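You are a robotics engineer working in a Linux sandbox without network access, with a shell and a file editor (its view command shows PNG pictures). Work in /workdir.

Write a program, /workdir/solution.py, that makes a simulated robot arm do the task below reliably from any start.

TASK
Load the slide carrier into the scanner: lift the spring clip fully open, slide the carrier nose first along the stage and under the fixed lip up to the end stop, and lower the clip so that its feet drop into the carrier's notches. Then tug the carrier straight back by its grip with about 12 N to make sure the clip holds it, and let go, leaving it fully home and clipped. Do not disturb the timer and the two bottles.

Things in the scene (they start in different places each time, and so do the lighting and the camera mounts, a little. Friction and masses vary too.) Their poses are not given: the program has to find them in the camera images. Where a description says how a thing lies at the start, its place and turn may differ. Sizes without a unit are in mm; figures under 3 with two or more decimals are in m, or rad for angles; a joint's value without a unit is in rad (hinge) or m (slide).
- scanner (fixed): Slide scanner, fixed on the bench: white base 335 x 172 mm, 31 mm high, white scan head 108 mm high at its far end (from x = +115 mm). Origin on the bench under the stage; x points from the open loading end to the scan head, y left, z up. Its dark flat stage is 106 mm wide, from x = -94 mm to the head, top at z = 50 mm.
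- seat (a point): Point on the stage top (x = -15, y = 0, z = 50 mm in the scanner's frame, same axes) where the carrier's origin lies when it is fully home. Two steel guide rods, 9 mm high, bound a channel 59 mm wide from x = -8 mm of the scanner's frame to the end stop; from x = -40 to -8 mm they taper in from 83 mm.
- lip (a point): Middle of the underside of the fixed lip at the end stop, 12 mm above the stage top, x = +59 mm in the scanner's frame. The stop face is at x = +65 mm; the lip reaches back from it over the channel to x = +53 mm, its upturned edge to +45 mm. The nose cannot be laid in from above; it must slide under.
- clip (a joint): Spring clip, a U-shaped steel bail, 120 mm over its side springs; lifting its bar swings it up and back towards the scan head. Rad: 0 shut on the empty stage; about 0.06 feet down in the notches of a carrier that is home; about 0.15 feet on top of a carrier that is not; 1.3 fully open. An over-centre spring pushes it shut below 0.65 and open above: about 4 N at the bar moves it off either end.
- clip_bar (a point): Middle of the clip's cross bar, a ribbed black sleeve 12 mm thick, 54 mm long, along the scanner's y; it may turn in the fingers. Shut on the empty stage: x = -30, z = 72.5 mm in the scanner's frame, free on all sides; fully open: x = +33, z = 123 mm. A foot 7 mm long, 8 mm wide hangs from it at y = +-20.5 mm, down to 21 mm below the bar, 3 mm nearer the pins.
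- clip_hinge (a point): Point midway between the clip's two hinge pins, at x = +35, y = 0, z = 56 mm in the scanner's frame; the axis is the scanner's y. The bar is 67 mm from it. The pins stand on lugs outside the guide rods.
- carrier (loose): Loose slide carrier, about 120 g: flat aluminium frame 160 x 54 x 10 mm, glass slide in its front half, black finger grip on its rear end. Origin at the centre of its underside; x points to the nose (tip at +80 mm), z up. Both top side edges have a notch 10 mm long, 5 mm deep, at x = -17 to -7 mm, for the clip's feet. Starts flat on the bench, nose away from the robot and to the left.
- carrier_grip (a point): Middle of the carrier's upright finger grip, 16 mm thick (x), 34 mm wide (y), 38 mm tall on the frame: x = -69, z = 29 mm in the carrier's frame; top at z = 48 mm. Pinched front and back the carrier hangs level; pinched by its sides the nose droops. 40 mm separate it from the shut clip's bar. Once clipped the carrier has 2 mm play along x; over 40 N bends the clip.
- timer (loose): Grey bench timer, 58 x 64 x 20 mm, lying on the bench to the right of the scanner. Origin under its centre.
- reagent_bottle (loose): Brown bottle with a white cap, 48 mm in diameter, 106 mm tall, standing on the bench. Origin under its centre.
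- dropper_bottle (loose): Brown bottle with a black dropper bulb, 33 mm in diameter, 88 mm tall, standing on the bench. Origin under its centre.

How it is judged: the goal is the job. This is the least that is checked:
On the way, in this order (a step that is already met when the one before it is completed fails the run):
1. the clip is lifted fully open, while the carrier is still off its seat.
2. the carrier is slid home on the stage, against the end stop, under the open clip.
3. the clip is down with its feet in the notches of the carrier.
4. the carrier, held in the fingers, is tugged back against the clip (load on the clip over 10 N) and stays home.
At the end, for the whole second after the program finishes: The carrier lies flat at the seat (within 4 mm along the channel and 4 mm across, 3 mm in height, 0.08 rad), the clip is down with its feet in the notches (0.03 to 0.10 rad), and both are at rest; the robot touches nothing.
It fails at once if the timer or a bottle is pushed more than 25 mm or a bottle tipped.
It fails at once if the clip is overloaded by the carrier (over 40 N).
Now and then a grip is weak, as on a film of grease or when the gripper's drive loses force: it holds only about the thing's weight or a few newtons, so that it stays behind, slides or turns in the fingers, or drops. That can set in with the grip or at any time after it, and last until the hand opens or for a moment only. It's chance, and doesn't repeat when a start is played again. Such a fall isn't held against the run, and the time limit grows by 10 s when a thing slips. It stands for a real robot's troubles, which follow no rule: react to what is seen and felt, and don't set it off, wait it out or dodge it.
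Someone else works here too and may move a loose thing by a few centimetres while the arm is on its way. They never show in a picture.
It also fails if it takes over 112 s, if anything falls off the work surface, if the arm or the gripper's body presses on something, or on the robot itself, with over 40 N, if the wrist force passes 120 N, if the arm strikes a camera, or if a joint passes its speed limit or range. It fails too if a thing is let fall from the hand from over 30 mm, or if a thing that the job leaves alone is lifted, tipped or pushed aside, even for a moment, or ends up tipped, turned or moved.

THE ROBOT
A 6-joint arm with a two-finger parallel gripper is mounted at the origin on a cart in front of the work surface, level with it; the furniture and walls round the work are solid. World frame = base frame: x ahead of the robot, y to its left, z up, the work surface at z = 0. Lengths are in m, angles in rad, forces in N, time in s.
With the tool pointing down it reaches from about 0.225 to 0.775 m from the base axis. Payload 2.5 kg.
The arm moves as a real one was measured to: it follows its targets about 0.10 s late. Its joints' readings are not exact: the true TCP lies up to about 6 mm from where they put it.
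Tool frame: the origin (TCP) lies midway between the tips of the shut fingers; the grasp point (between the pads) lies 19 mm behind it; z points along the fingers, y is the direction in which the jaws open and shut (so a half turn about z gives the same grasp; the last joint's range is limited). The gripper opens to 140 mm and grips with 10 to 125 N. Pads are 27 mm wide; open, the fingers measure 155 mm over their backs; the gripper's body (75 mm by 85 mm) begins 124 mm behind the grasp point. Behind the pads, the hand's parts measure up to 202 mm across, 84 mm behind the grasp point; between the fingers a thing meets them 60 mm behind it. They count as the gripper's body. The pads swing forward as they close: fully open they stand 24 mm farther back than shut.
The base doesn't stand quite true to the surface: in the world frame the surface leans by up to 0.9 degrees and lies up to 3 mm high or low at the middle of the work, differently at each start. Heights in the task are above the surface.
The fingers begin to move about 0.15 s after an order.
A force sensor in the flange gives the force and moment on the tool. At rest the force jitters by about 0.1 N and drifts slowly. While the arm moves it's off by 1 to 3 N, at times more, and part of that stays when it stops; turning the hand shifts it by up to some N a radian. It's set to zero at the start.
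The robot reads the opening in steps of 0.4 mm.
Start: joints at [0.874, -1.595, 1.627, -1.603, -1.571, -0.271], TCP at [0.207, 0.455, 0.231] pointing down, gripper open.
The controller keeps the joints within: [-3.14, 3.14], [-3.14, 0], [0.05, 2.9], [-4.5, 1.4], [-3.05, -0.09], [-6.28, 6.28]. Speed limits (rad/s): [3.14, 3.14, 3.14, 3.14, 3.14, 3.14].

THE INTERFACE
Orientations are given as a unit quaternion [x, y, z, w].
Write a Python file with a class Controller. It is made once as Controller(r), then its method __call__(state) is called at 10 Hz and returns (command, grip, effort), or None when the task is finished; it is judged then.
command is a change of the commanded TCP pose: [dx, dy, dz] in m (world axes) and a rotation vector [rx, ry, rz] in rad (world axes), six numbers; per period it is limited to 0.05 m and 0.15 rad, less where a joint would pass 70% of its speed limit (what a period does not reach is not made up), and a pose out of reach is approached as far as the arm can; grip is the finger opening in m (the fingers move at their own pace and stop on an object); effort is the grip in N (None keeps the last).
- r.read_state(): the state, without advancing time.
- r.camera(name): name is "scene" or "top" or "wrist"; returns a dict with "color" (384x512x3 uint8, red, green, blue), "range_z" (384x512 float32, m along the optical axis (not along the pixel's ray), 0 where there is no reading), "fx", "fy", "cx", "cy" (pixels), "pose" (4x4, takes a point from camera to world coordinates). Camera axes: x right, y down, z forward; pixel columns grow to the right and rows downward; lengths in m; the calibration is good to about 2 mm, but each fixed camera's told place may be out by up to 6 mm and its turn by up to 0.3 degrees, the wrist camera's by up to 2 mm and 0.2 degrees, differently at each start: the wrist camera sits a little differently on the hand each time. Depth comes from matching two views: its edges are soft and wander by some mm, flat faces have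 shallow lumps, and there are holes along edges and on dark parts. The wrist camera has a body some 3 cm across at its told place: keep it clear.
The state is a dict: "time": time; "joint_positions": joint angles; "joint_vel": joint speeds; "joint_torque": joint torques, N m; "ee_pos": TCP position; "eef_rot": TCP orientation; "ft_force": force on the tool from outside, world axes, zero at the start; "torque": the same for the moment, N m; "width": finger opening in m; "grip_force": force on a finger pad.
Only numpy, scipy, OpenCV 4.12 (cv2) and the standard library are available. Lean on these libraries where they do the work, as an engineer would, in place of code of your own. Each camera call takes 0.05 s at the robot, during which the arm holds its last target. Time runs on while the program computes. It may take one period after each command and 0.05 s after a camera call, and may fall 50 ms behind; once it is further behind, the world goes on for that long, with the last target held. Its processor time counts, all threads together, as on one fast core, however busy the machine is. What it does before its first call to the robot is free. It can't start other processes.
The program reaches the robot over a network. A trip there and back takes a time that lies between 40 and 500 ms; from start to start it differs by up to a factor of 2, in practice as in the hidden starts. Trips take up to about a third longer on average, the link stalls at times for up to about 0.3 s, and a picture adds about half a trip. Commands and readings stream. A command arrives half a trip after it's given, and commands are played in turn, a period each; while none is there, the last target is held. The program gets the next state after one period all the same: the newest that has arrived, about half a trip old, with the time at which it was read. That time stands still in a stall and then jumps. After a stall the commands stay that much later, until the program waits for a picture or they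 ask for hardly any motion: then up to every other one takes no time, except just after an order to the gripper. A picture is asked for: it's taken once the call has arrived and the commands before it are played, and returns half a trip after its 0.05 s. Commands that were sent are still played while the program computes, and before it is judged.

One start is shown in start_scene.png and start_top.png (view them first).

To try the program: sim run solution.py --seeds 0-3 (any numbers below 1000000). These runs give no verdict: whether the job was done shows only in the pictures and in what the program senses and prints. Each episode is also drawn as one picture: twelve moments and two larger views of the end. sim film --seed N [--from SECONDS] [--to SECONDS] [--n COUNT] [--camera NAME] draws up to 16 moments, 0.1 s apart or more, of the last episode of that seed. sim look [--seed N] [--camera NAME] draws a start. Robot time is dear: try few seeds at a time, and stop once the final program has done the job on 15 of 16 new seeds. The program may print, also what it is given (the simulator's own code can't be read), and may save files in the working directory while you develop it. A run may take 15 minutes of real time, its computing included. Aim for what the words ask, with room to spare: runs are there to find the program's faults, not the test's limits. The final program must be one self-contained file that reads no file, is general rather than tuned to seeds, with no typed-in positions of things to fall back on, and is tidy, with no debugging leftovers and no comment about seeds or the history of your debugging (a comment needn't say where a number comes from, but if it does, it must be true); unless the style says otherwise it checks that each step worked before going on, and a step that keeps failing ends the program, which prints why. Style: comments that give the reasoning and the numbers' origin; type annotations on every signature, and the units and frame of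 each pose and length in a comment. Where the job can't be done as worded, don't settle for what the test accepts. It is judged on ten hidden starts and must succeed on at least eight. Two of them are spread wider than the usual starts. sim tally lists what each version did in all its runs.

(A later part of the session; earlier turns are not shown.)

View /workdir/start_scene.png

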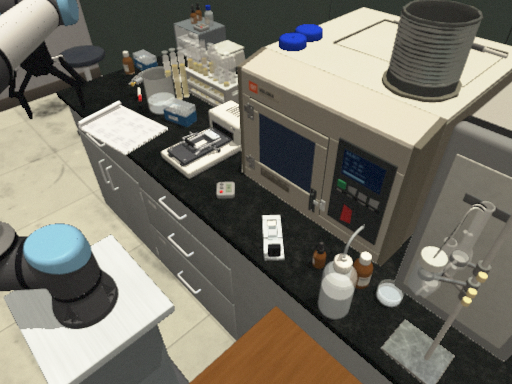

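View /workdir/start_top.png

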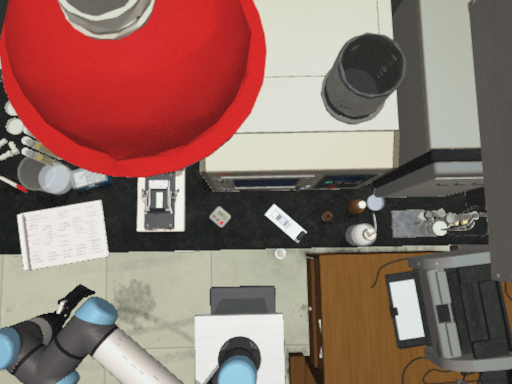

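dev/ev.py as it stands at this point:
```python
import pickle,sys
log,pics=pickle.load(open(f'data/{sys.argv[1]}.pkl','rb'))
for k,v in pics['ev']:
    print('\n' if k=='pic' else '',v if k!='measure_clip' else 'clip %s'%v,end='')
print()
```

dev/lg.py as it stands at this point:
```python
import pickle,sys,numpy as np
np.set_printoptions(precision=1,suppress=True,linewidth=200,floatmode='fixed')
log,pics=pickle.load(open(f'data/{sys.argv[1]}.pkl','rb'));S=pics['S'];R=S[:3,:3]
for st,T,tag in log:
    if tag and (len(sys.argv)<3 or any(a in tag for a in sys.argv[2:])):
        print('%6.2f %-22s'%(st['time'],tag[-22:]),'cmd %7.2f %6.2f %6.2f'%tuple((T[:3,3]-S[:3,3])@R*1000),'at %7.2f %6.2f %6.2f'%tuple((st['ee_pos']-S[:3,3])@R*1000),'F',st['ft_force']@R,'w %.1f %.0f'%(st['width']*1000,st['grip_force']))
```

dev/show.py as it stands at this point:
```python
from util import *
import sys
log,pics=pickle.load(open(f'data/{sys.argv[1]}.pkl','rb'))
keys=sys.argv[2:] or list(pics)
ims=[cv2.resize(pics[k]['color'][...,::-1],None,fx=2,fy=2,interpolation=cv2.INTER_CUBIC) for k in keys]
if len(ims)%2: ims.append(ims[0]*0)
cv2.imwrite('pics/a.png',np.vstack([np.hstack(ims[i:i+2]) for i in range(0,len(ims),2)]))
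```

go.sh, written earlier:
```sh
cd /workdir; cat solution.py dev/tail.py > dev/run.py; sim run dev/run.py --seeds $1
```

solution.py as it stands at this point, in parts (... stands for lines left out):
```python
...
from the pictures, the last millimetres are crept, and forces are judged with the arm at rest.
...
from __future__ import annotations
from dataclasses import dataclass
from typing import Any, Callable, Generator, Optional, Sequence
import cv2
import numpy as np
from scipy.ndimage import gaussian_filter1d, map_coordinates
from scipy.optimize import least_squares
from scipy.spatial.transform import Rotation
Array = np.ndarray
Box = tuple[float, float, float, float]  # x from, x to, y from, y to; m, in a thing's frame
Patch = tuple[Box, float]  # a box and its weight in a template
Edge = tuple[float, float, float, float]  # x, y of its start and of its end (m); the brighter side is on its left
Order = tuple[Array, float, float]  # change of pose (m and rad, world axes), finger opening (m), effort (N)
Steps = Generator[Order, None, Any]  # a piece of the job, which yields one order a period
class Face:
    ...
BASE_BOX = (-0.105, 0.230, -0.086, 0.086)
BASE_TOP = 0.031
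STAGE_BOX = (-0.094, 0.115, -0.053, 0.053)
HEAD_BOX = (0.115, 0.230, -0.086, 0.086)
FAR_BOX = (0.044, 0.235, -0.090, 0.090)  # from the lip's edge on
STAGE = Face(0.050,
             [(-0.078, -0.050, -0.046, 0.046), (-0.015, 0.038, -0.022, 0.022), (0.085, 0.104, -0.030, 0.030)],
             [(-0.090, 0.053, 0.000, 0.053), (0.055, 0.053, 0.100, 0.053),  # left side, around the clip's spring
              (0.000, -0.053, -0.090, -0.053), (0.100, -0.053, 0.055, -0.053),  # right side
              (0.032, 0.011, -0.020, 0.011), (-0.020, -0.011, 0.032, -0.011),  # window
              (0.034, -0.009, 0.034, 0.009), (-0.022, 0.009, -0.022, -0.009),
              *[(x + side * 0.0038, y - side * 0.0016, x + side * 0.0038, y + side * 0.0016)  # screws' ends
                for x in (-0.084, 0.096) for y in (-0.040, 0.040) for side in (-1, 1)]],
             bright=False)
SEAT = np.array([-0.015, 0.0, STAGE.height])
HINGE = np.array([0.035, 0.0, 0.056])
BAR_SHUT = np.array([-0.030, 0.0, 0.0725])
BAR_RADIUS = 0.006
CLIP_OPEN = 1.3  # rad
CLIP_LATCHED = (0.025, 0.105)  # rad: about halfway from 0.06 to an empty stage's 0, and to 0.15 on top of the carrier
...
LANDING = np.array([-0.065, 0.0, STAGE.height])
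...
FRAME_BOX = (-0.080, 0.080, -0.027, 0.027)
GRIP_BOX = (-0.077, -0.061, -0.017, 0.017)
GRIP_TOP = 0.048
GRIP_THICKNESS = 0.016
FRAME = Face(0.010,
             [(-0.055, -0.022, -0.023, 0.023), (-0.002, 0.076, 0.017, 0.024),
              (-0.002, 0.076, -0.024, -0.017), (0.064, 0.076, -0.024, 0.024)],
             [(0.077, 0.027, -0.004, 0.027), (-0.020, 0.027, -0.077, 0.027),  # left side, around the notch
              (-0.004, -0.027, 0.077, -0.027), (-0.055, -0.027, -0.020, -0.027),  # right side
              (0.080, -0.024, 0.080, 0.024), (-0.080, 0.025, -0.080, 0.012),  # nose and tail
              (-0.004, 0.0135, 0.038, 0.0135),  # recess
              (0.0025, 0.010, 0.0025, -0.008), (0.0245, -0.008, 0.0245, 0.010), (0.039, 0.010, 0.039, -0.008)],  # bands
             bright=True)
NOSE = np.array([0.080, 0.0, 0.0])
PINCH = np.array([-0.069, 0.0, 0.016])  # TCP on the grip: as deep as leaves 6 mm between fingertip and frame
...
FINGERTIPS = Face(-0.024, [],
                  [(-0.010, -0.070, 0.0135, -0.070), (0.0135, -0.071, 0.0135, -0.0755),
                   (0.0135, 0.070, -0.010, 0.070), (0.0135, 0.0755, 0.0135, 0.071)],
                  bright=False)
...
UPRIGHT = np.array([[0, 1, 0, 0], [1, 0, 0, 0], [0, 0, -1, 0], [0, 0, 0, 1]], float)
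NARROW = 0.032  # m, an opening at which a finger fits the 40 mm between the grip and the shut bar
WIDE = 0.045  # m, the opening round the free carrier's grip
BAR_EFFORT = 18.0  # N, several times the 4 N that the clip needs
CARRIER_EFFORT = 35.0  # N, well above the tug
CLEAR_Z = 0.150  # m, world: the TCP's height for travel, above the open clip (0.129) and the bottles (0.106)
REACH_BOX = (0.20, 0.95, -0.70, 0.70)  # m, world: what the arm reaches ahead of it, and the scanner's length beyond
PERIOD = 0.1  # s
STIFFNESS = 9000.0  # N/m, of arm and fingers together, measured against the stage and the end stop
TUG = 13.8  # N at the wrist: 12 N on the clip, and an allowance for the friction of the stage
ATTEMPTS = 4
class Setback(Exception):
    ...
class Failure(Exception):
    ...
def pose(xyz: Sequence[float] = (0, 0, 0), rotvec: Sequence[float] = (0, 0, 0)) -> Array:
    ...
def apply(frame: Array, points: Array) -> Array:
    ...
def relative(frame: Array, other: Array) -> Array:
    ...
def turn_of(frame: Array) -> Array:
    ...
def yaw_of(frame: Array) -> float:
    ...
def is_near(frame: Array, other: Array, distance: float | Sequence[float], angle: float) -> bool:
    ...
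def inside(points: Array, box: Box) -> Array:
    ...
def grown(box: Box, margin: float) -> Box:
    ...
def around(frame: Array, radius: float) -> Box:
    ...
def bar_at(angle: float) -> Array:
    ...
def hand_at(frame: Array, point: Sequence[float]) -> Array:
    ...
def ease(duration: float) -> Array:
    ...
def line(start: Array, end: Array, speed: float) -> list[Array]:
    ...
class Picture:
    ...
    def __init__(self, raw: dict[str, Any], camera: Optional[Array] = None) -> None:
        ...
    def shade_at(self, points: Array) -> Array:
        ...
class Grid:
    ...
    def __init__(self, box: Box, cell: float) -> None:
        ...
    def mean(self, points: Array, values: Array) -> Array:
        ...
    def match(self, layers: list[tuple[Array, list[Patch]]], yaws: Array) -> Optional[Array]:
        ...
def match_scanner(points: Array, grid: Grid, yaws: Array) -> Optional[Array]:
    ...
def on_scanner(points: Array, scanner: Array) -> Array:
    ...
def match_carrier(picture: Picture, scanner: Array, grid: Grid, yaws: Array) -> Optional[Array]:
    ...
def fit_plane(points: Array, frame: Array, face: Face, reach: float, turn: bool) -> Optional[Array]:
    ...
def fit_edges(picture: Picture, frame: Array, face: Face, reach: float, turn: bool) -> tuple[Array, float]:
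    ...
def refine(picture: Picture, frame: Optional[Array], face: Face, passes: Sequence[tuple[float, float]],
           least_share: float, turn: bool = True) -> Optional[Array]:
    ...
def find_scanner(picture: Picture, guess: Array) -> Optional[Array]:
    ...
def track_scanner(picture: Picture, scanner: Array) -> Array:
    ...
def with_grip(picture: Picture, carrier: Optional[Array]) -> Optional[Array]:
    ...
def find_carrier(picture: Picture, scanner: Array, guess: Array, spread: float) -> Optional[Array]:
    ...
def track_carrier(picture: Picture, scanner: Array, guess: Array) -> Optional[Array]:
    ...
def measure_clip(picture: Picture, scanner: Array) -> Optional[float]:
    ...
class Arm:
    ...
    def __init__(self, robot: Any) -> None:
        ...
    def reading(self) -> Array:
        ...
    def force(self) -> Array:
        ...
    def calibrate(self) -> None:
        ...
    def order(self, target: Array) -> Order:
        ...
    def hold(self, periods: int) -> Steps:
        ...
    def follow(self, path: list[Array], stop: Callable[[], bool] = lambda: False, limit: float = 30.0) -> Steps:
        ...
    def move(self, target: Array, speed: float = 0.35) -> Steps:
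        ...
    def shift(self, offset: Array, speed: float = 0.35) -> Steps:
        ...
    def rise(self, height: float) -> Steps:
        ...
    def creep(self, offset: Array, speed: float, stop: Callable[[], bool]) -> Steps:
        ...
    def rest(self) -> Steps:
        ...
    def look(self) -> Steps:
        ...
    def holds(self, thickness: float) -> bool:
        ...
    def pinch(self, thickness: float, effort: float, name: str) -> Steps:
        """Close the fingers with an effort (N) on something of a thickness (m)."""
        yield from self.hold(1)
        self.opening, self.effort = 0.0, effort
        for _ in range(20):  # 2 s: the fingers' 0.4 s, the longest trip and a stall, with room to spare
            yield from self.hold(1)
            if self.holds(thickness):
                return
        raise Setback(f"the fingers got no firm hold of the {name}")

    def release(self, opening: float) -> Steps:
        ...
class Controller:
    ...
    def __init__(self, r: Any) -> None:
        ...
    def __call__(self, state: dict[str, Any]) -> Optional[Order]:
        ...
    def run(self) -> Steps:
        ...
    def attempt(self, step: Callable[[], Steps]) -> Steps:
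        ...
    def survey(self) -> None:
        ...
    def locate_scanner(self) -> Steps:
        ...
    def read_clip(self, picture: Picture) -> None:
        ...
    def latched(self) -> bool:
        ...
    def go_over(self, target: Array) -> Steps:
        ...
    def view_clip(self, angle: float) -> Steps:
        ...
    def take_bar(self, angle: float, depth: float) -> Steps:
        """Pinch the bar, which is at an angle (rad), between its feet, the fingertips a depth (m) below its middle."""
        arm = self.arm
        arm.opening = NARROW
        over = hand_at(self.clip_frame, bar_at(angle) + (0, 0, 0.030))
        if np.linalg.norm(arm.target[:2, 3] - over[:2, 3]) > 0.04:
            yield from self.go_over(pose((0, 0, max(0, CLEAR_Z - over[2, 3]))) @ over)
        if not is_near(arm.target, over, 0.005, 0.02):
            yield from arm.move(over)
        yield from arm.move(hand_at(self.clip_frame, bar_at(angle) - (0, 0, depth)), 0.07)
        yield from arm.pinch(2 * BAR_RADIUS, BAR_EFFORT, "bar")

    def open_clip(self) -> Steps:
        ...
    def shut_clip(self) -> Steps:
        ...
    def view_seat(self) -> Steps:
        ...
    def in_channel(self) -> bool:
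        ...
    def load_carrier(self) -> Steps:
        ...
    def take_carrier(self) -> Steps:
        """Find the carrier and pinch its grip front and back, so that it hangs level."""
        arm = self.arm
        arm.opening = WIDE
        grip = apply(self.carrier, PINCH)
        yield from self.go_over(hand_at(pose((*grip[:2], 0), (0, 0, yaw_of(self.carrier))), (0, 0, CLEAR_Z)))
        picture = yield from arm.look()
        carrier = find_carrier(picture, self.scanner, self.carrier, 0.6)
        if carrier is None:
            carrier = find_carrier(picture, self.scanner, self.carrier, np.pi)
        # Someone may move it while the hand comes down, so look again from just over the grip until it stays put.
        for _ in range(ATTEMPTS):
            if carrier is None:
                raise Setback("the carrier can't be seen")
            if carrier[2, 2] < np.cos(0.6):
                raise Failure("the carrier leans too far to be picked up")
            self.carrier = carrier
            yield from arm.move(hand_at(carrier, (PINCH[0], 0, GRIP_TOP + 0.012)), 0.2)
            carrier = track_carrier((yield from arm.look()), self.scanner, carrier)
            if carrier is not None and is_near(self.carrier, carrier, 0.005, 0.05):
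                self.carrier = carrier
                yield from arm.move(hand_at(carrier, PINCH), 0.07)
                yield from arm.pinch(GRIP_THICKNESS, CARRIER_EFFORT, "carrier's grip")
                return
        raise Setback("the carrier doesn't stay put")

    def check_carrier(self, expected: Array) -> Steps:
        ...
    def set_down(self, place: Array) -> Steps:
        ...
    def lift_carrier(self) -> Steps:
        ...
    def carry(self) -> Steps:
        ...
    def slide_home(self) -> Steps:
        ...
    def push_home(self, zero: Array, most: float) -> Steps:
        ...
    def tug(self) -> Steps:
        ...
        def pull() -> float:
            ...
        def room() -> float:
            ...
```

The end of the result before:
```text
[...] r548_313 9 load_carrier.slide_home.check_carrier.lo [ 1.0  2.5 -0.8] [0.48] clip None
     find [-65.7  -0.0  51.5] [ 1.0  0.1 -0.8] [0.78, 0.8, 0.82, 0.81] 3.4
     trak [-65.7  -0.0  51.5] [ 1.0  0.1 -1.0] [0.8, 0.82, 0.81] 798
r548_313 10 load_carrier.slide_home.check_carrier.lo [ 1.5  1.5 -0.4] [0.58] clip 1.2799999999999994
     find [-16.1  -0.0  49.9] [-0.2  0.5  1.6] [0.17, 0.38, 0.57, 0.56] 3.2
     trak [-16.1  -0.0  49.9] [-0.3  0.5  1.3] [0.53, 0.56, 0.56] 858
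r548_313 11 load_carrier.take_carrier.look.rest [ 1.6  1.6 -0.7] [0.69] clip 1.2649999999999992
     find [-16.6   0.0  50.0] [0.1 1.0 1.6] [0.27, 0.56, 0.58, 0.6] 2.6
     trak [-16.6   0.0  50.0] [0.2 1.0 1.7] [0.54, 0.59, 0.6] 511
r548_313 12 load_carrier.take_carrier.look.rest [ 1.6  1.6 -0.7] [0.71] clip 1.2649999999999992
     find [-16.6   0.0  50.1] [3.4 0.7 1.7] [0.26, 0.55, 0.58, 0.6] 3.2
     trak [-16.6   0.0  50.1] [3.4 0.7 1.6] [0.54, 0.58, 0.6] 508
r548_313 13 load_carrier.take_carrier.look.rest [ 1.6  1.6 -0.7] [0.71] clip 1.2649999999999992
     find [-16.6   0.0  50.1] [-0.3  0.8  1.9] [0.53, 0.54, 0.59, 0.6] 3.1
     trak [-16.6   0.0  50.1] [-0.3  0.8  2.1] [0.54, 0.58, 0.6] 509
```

```bash
cd /workdir; python3 - <<'E'
s=open('solution.py').read()
def rep(a,b):
    global s
    assert s.count(a)==1,a
    s=s.replace(a,b)
rep("(0.034, -0.009, 0.034, 0.009), (-0.022, 0.009, -0.022, -0.009)","(0.035, -0.009, 0.035, 0.009), (-0.021, 0.009, -0.021, -0.009)")
rep("(0.032, 0.011, -0.020, 0.011), (-0.020, -0.011, 0.032, -0.011)","(0.033, 0.011, -0.019, 0.011), (-0.019, -0.011, 0.033, -0.011)")
rep("(-0.084, 0.096)","(-0.083, 0.097)")
rep('''        """Close the fingers with an effort (N) on something of a thickness (m)."""
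        yield from self.hold(1)
        self.opening, self.effort = 0.0, effort
''','''        """Close the fingers with an effort (N) on something of a thickness (m).

        Returns the force (N, world axes) that closing them put on the tool.
        """
        yield from self.hold(1)
        self.opening, self.effort = 0.0, effort
        free = self.force()
''')
rep('''            if self.holds(thickness):
                return
''','''            if self.state["width"] > thickness + 0.010:
                free = self.force()
            if self.holds(thickness):
                yield from self.hold(1)
                return self.force() - free
''')
rep('''        yield from arm.pinch(2 * BAR_RADIUS, BAR_EFFORT, "bar")
''','''        load = yield from arm.pinch(2 * BAR_RADIUS, BAR_EFFORT, "bar")
        # The bar draws the hand towards its true place; moving the arc there keeps the load off the hinge.
        self.clip_frame = self.clip_frame @ pose((np.clip(load @ self.scanner[:3, 0] / STIFFNESS, -0.002, 0.002), 0, 0))
''')
rep('''            if carrier[2, 2] < np.cos(0.6):
                raise Failure("the carrier leans too far to be picked up")''','''            if carrier[2, 2] < np.cos(0.6) or abs(yaw_of(carrier) - 0.5) > 1.7:
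                raise Failure("the carrier leans or is turned too far for the hand to take it safely")''')
open('solution.py','w').write(s)
E
sh dev/go.sh 0-3
```

```text
seed 0: ran (32.48 s, 4.69 s of it while the program computed)
  peaks (forces smoothed over 0.04 s; joint_speed as a share of its limit): {'wrist_N': 14.73, 'joint_speed': 0.45}
  printed:
    23.7 s, load_carrier: the carrier slipped in the fingers and was set down.
    26.0 s, load_carrier: the carrier can't be seen.
    28.4 s, load_carrier: the carrier can't be seen.
    30.1 s, load_carrier: the carrier can't be seen.
    Stopped: load_carrier didn't work in 4 attempts.
    log r546_320 yaw -0.15 corr [-1.1 -0.5 -0.1] lag 0.33
    end [-50.2   3.1  -2.1] [-0.  0.  0.] clip [-0.005, 1.3]
    {'locate_scanner': 3, 'open_clip': 15, 'take_carrier': 7, 'lift_carrier': 4, 'carry': 6, 'release': 1, '': 0}
seed 1: ran (52.85 s, 1.4 s of it while the program computed)
  peaks (forces smoothed over 0.04 s; joint_speed as a share of its limit): {'wrist_N': 17.12, 'joint_speed': 0.37}
  printed:
    Tugged with 13.3 N.
    Done: the carrier is home and clipped, and it held the tug.
    log r547_313 yaw 0.18 corr [ 0.8 -0.1 -0. ] lag 0.47
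    end [-0.8  0.7 -0. ] [ 0.006  0.001 -0.005] clip [-0.005, 1.285, 0.05, 0.05]
    {'locate_scanner': 4, 'open_clip': 14, 'take_carrier': 3, 'lift_carrier': 4, 'carry': 3, 'slide_home': 17, 'release': 0, 'shut_clip': 9, 'tug': 16, '': 0}
seed 2: ran (51.75 s, 1.54 s of it while the program computed)
  peaks (forces smoothed over 0.04 s; joint_speed as a share of its limit): {'wrist_N': 19.24, 'joint_speed': 0.48}; upsets: ['carrier was moved 19 mm at 12.1 s']
  printed:
    Tugged with 13.2 N.
    Done: the carrier is home and clipped, and it held the tug.
    log r531_310 yaw -0.13 corr [-1.1 -0.6 -0.1] lag 0.28
    end [-1.6  1.1 -0. ] [-0.001 -0.     0.003] clip [-0.005, 1.305, 0.06, 0.06]
    {'locate_scanner': 3, 'open_clip': 15, 'take_carrier': 3, 'lift_carrier': 4, 'carry': 2, 'slide_home': 18, 'release': 1, 'shut_clip': 8, 'tug': 15, '': 0}
seed 3: stopped at 12.72 s: the arm or the gripper's body pressed on something with over 40 N (gripper body on afs_instrument_c5) (12.72 s, 0.74 s of it while the program computed)
  peaks (forces smoothed over 0.04 s; joint_speed as a share of its limit): {'wrist_N': 57.63, 'joint_speed': 0.4}; upsets: ['carrier was moved 25 mm at 12.7 s']
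seed 0 drawn, picture: /workdir/pics/film_14_0.png
seed 1 drawn, picture: /workdir/pics/film_14_1.png
seed 2 drawn, picture: /workdir/pics/film_14_2.png
seed 3 drawn, picture: /workdir/pics/film_14_3.png
4 run
```

View /workdir/pics/film_14_3.png

```bash
cd /workdir; python3 dev/ev.py r546_320; python3 dev/lg.py r546_320 carry set_down| tail -45; python3 dev/show.py r546_320 7 8 9 10
```

View /workdir/pics/a.png

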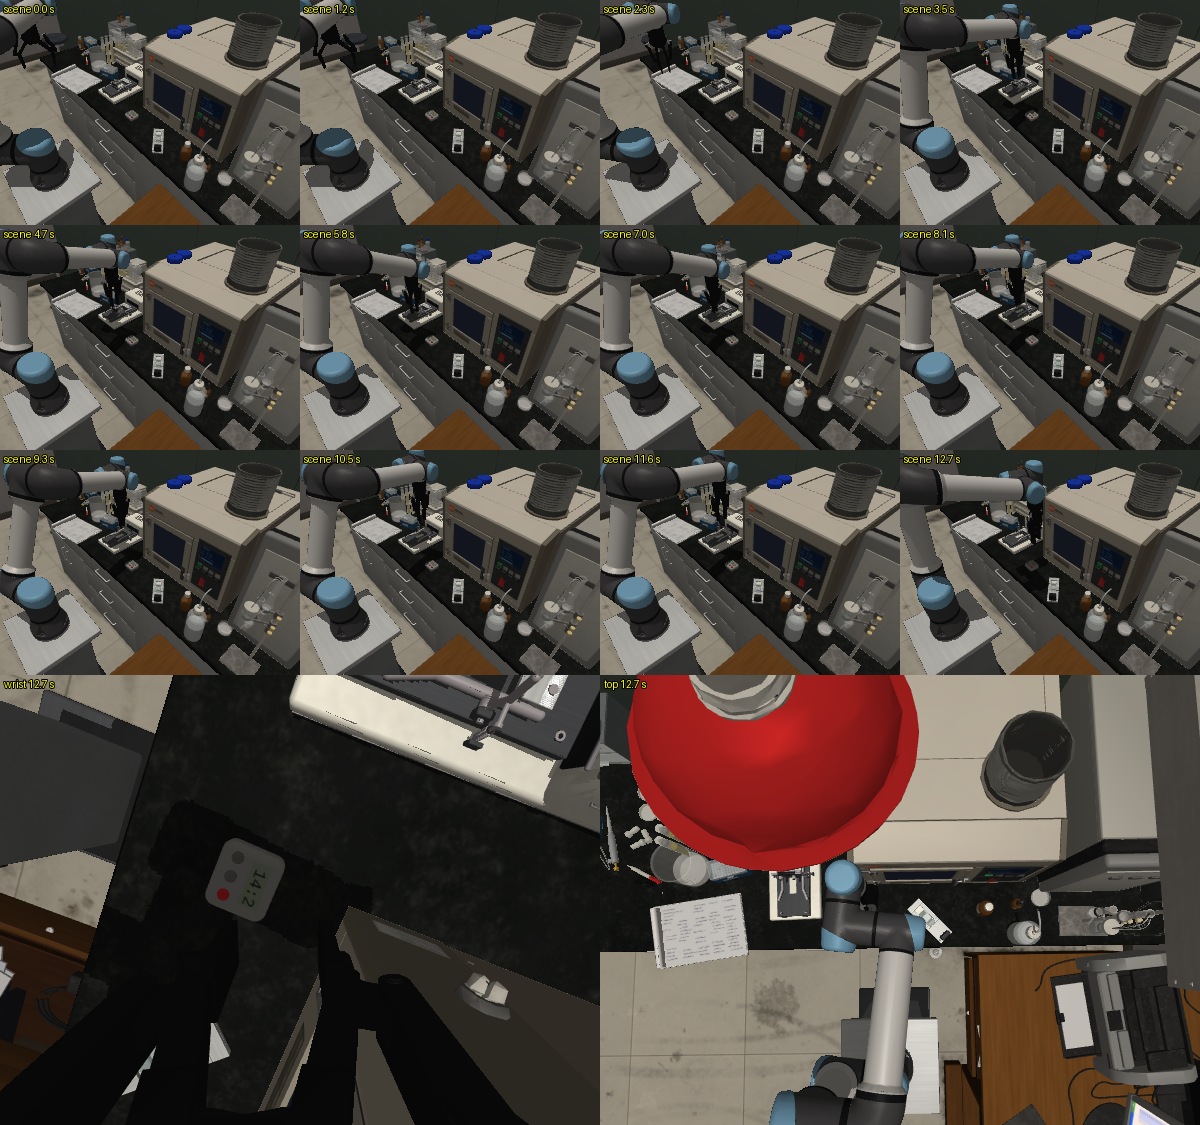

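```text

 (0, 0.2, 'survey.calibrate') 0.85
 (1, 0.5, 'survey')
 (2, 0.8, 'survey')
 (3, 3.7, 'locate_scanner.look.rest') 0.74 0.84 0.87 0.84 0.87 clip -0.005000000000000025
 (4, 10.9, 'open_clip.view_clip.look.rest') 0.73 0.72 clip 1.2999999999999994
 (5, 14.0, 'load_carrier.take_carrier.look.rest') 0.95 0.94 0.93 0.92
 (6, 15.6, 'load_carrier.take_carrier.look.rest') 0.85 0.85 0.84
 (7, 18.8, 'load_carrier.lift_carrier.check_carrier.look.rest') 0.82 0.82 0.83
 (8, 22.6, 'load_carrier.carry.check_carrier.look.rest') 0.91 0.85 0.83 0.44 0.45
 (9, 26.0, 'load_carrier.take_carrier.look.rest')
 (10, 28.4, 'load_carrier.take_carrier.look.rest')
 (11, 30.1, 'load_carrier.take_carrier.look.rest')
 18.38 load_carrier.carry     cmd  -44.69 -497.21  60.79 at  -43.43 -499.58  58.40 F [-7.4 -3.4 -0.6] w 14.7 36
 18.88 load_carrier.carry     cmd  -46.24 -490.41  61.42 at  -44.23 -499.56  60.49 F [-7.4 -3.8 -1.5] w 14.7 36
 18.96 load_carrier.carry     cmd  -48.66 -479.75  62.40 at  -44.22 -499.54  60.50 F [-7.2 -4.0 -1.3] w 14.7 36
 19.07 load_carrier.carry     cmd  -51.84 -465.78  63.69 at  -44.60 -497.88  60.64 F [-7.3 -5.1 -1.7] w 14.7 36
 19.18 load_carrier.carry     cmd  -55.64 -449.06  65.23 at  -45.73 -493.00  61.07 F [-8.1 -2.8 -0.9] w 14.7 36
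 19.28 load_carrier.carry     cmd  -59.94 -430.12  66.98 at  -47.35 -485.88  61.70 F [-8.0 -4.8 -1.6] w 14.7 36
 19.38 load_carrier.carry     cmd  -64.62 -409.54  68.88 at  -49.90 -474.36  62.81 F [-7.4 -4.6 -1.7] w 14.7 36
 19.48 load_carrier.carry     cmd  -69.56 -387.85  70.88 at  -53.24 -459.45  64.20 F [-7.9 -4.7 -1.5] w 14.7 36
 19.55 load_carrier.carry     cmd  -74.61 -365.61  72.94 at  -55.80 -448.02  65.24 F [-7.4 -4.6 -1.9] w 14.7 36
 19.68 load_carrier.carry     cmd  -79.67 -343.37  74.99 at  -61.17 -424.16  67.48 F [-7.7 -4.1 -2.1] w 14.7 36
 19.76 load_carrier.carry     cmd  -84.60 -321.68  76.99 at  -65.06 -406.87  69.08 F [-7.7 -4.7 -1.1] w 14.7 36
 19.87 load_carrier.carry     cmd  -89.28 -301.10  78.89 at  -70.38 -383.36  71.25 F [-8.0 -5.5 -2.2] w 14.7 36
 19.98 load_carrier.carry     cmd  -93.59 -282.16  80.64 at  -75.81 -359.35  73.48 F [-7.1 -5.1 -1.3] w 14.7 32
 20.07 load_carrier.carry     cmd  -97.39 -265.44  82.18 at  -80.82 -337.33  75.51 F [-6.8 -3.8 -2.1] w 15.5 15
 20.17 load_carrier.carry     cmd -100.56 -251.47  83.47 at  -85.29 -317.76  77.31 F [-7.1 -4.8 -1.0] w 15.5 15
 20.28 load_carrier.carry     cmd -102.99 -240.81  84.45 at  -90.65 -294.37  79.47 F [-7.5 -4.6 -0.6] w 15.5 15
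 20.38 load_carrier.carry     cmd -104.53 -234.01  85.08 at  -94.49 -277.73  81.00 F [-6.7 -4.0 -1.3] w 15.5 15
 20.47 load_carrier.carry     cmd -105.08 -231.62  85.30 at  -97.86 -263.07  82.36 F [-7.7 -4.1 -1.2] w 15.5 15
 20.57 load_carrier.carry     cmd -106.16 -228.03  85.30 at -101.15 -248.85  83.65 F [-7.3 -3.9 -1.2] w 15.5 15
 20.66 load_carrier.carry     cmd -109.06 -217.97  85.31 at -103.05 -240.65  84.43 F [-7.1 -3.9 -1.7] w 15.5 15
 20.75 load_carrier.carry     cmd -113.23 -202.40  85.33 at -104.42 -234.77  84.96 F [-8.0 -3.7 -1.3] w 15.5 15
 20.86 load_carrier.carry     cmd -118.02 -182.32  85.37 at -105.34 -231.09  85.18 F [-7.2 -4.5 -1.1] w 15.5 15
 20.98 load_carrier.carry     cmd -122.84 -158.76  85.44 at -107.18 -224.60  85.23 F [-6.5 -4.9 -1.7] w 15.5 15
 21.07 load_carrier.carry     cmd -127.15 -132.88  85.53 at -110.32 -213.07  85.23 F [-6.0 -4.3 -1.4] w 15.5 15
 21.17 load_carrier.carry     cmd -130.59 -105.94  85.64 at -114.11 -197.94  85.28 F [-5.8 -3.8 -0.8] w 15.5 15
 21.25 load_carrier.carry     cmd -132.95 -79.30  85.78 at -117.97 -181.04  85.35 F [-5.1 -3.3 -0.9] w 15.5 15
 21.37 load_carrier.carry     cmd -134.25 -54.38  85.93 at -123.31 -153.53  85.49 F [-6.3 -2.7 -0.9] w 15.5 15
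 21.48 load_carrier.carry     cmd -134.66 -32.60  86.07 at -127.99 -123.21  85.64 F [-5.8 -2.4 -1.2] w 15.5 15
 21.57 load_carrier.carry     cmd -134.51 -15.37  86.18 at -130.57 -100.97  85.78 F [-4.9 -0.4 -1.6] w 15.5 15
 21.68 load_carrier.carry     cmd -134.19  -4.06  86.27 at -132.90 -72.72  85.93 F [-4.8 -0.9 -0.9] w 15.5 15
 21.77 load_carrier.carry     cmd -134.03   0.01  86.30 at -134.00 -50.71  86.02 F [-3.7  0.4 -0.2] w 15.5 15
 21.88 heck_carrier.look.rest cmd -134.03   0.01  86.30 at -134.45 -28.43  86.10 F [-3.0 -1.0 -0.8] w 15.5 15
 21.98 heck_carrier.look.rest cmd -134.03   0.01  86.30 at -134.39 -11.89  86.14 F [-3.1 -0.3 -0.9] w 15.5 15
 22.08 heck_carrier.look.rest cmd -134.03   0.01  86.30 at -134.25  -3.28  86.12 F [-2.1 -0.3 -0.7] w 15.5 15
 22.13 carrier.carry.set_down cmd -134.01   0.08  85.70 at -134.18  -1.23  86.19 F [-2.4  0.0 -1.2] w 15.5 15
 22.81 carrier.carry.set_down cmd -133.97   0.29  84.09 at -134.09  -0.03  86.21 F [-2.6 -0.5 -1.1] w 15.5 15
 22.92 carrier.carry.set_down cmd -133.91   0.59  81.72 at -134.08  -0.03  86.19 F [-2.4 -0.4 -1.0] w 15.5 15
 23.01 carrier.carry.set_down cmd -133.84   0.95  78.84 at -134.07   0.03  85.87 F [-2.7 -0.4 -0.7] w 15.5 15
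 23.12 carrier.carry.set_down cmd -133.76   1.35  75.71 at -134.02   0.20  84.59 F [-2.5 -0.4 -0.7] w 15.5 15
 23.19 carrier.carry.set_down cmd -133.68   1.74  72.58 at -133.97   0.39  83.12 F [-3.1 -0.2 -0.9] w 15.5 15
 23.32 carrier.carry.set_down cmd -133.60   2.11  69.70 at -133.92   0.73  80.49 F [-2.4 -0.0 -0.6] w 15.5 15
 23.43 carrier.carry.set_down cmd -133.54   2.41  67.33 at -133.84   1.10  77.36 F [-2.3 -0.0 -0.4] w 15.5 15
 23.48 carrier.carry.set_down cmd -133.50   2.61  65.72 at -133.82   1.30  75.80 F [-2.4 -0.4 -0.7] w 15.5 15
 23.62 carrier.carry.set_down cmd -133.49   2.69  65.13 at -133.72   1.83  71.47 F [-2.4 -0.4 -1.0] w 15.5 15
```

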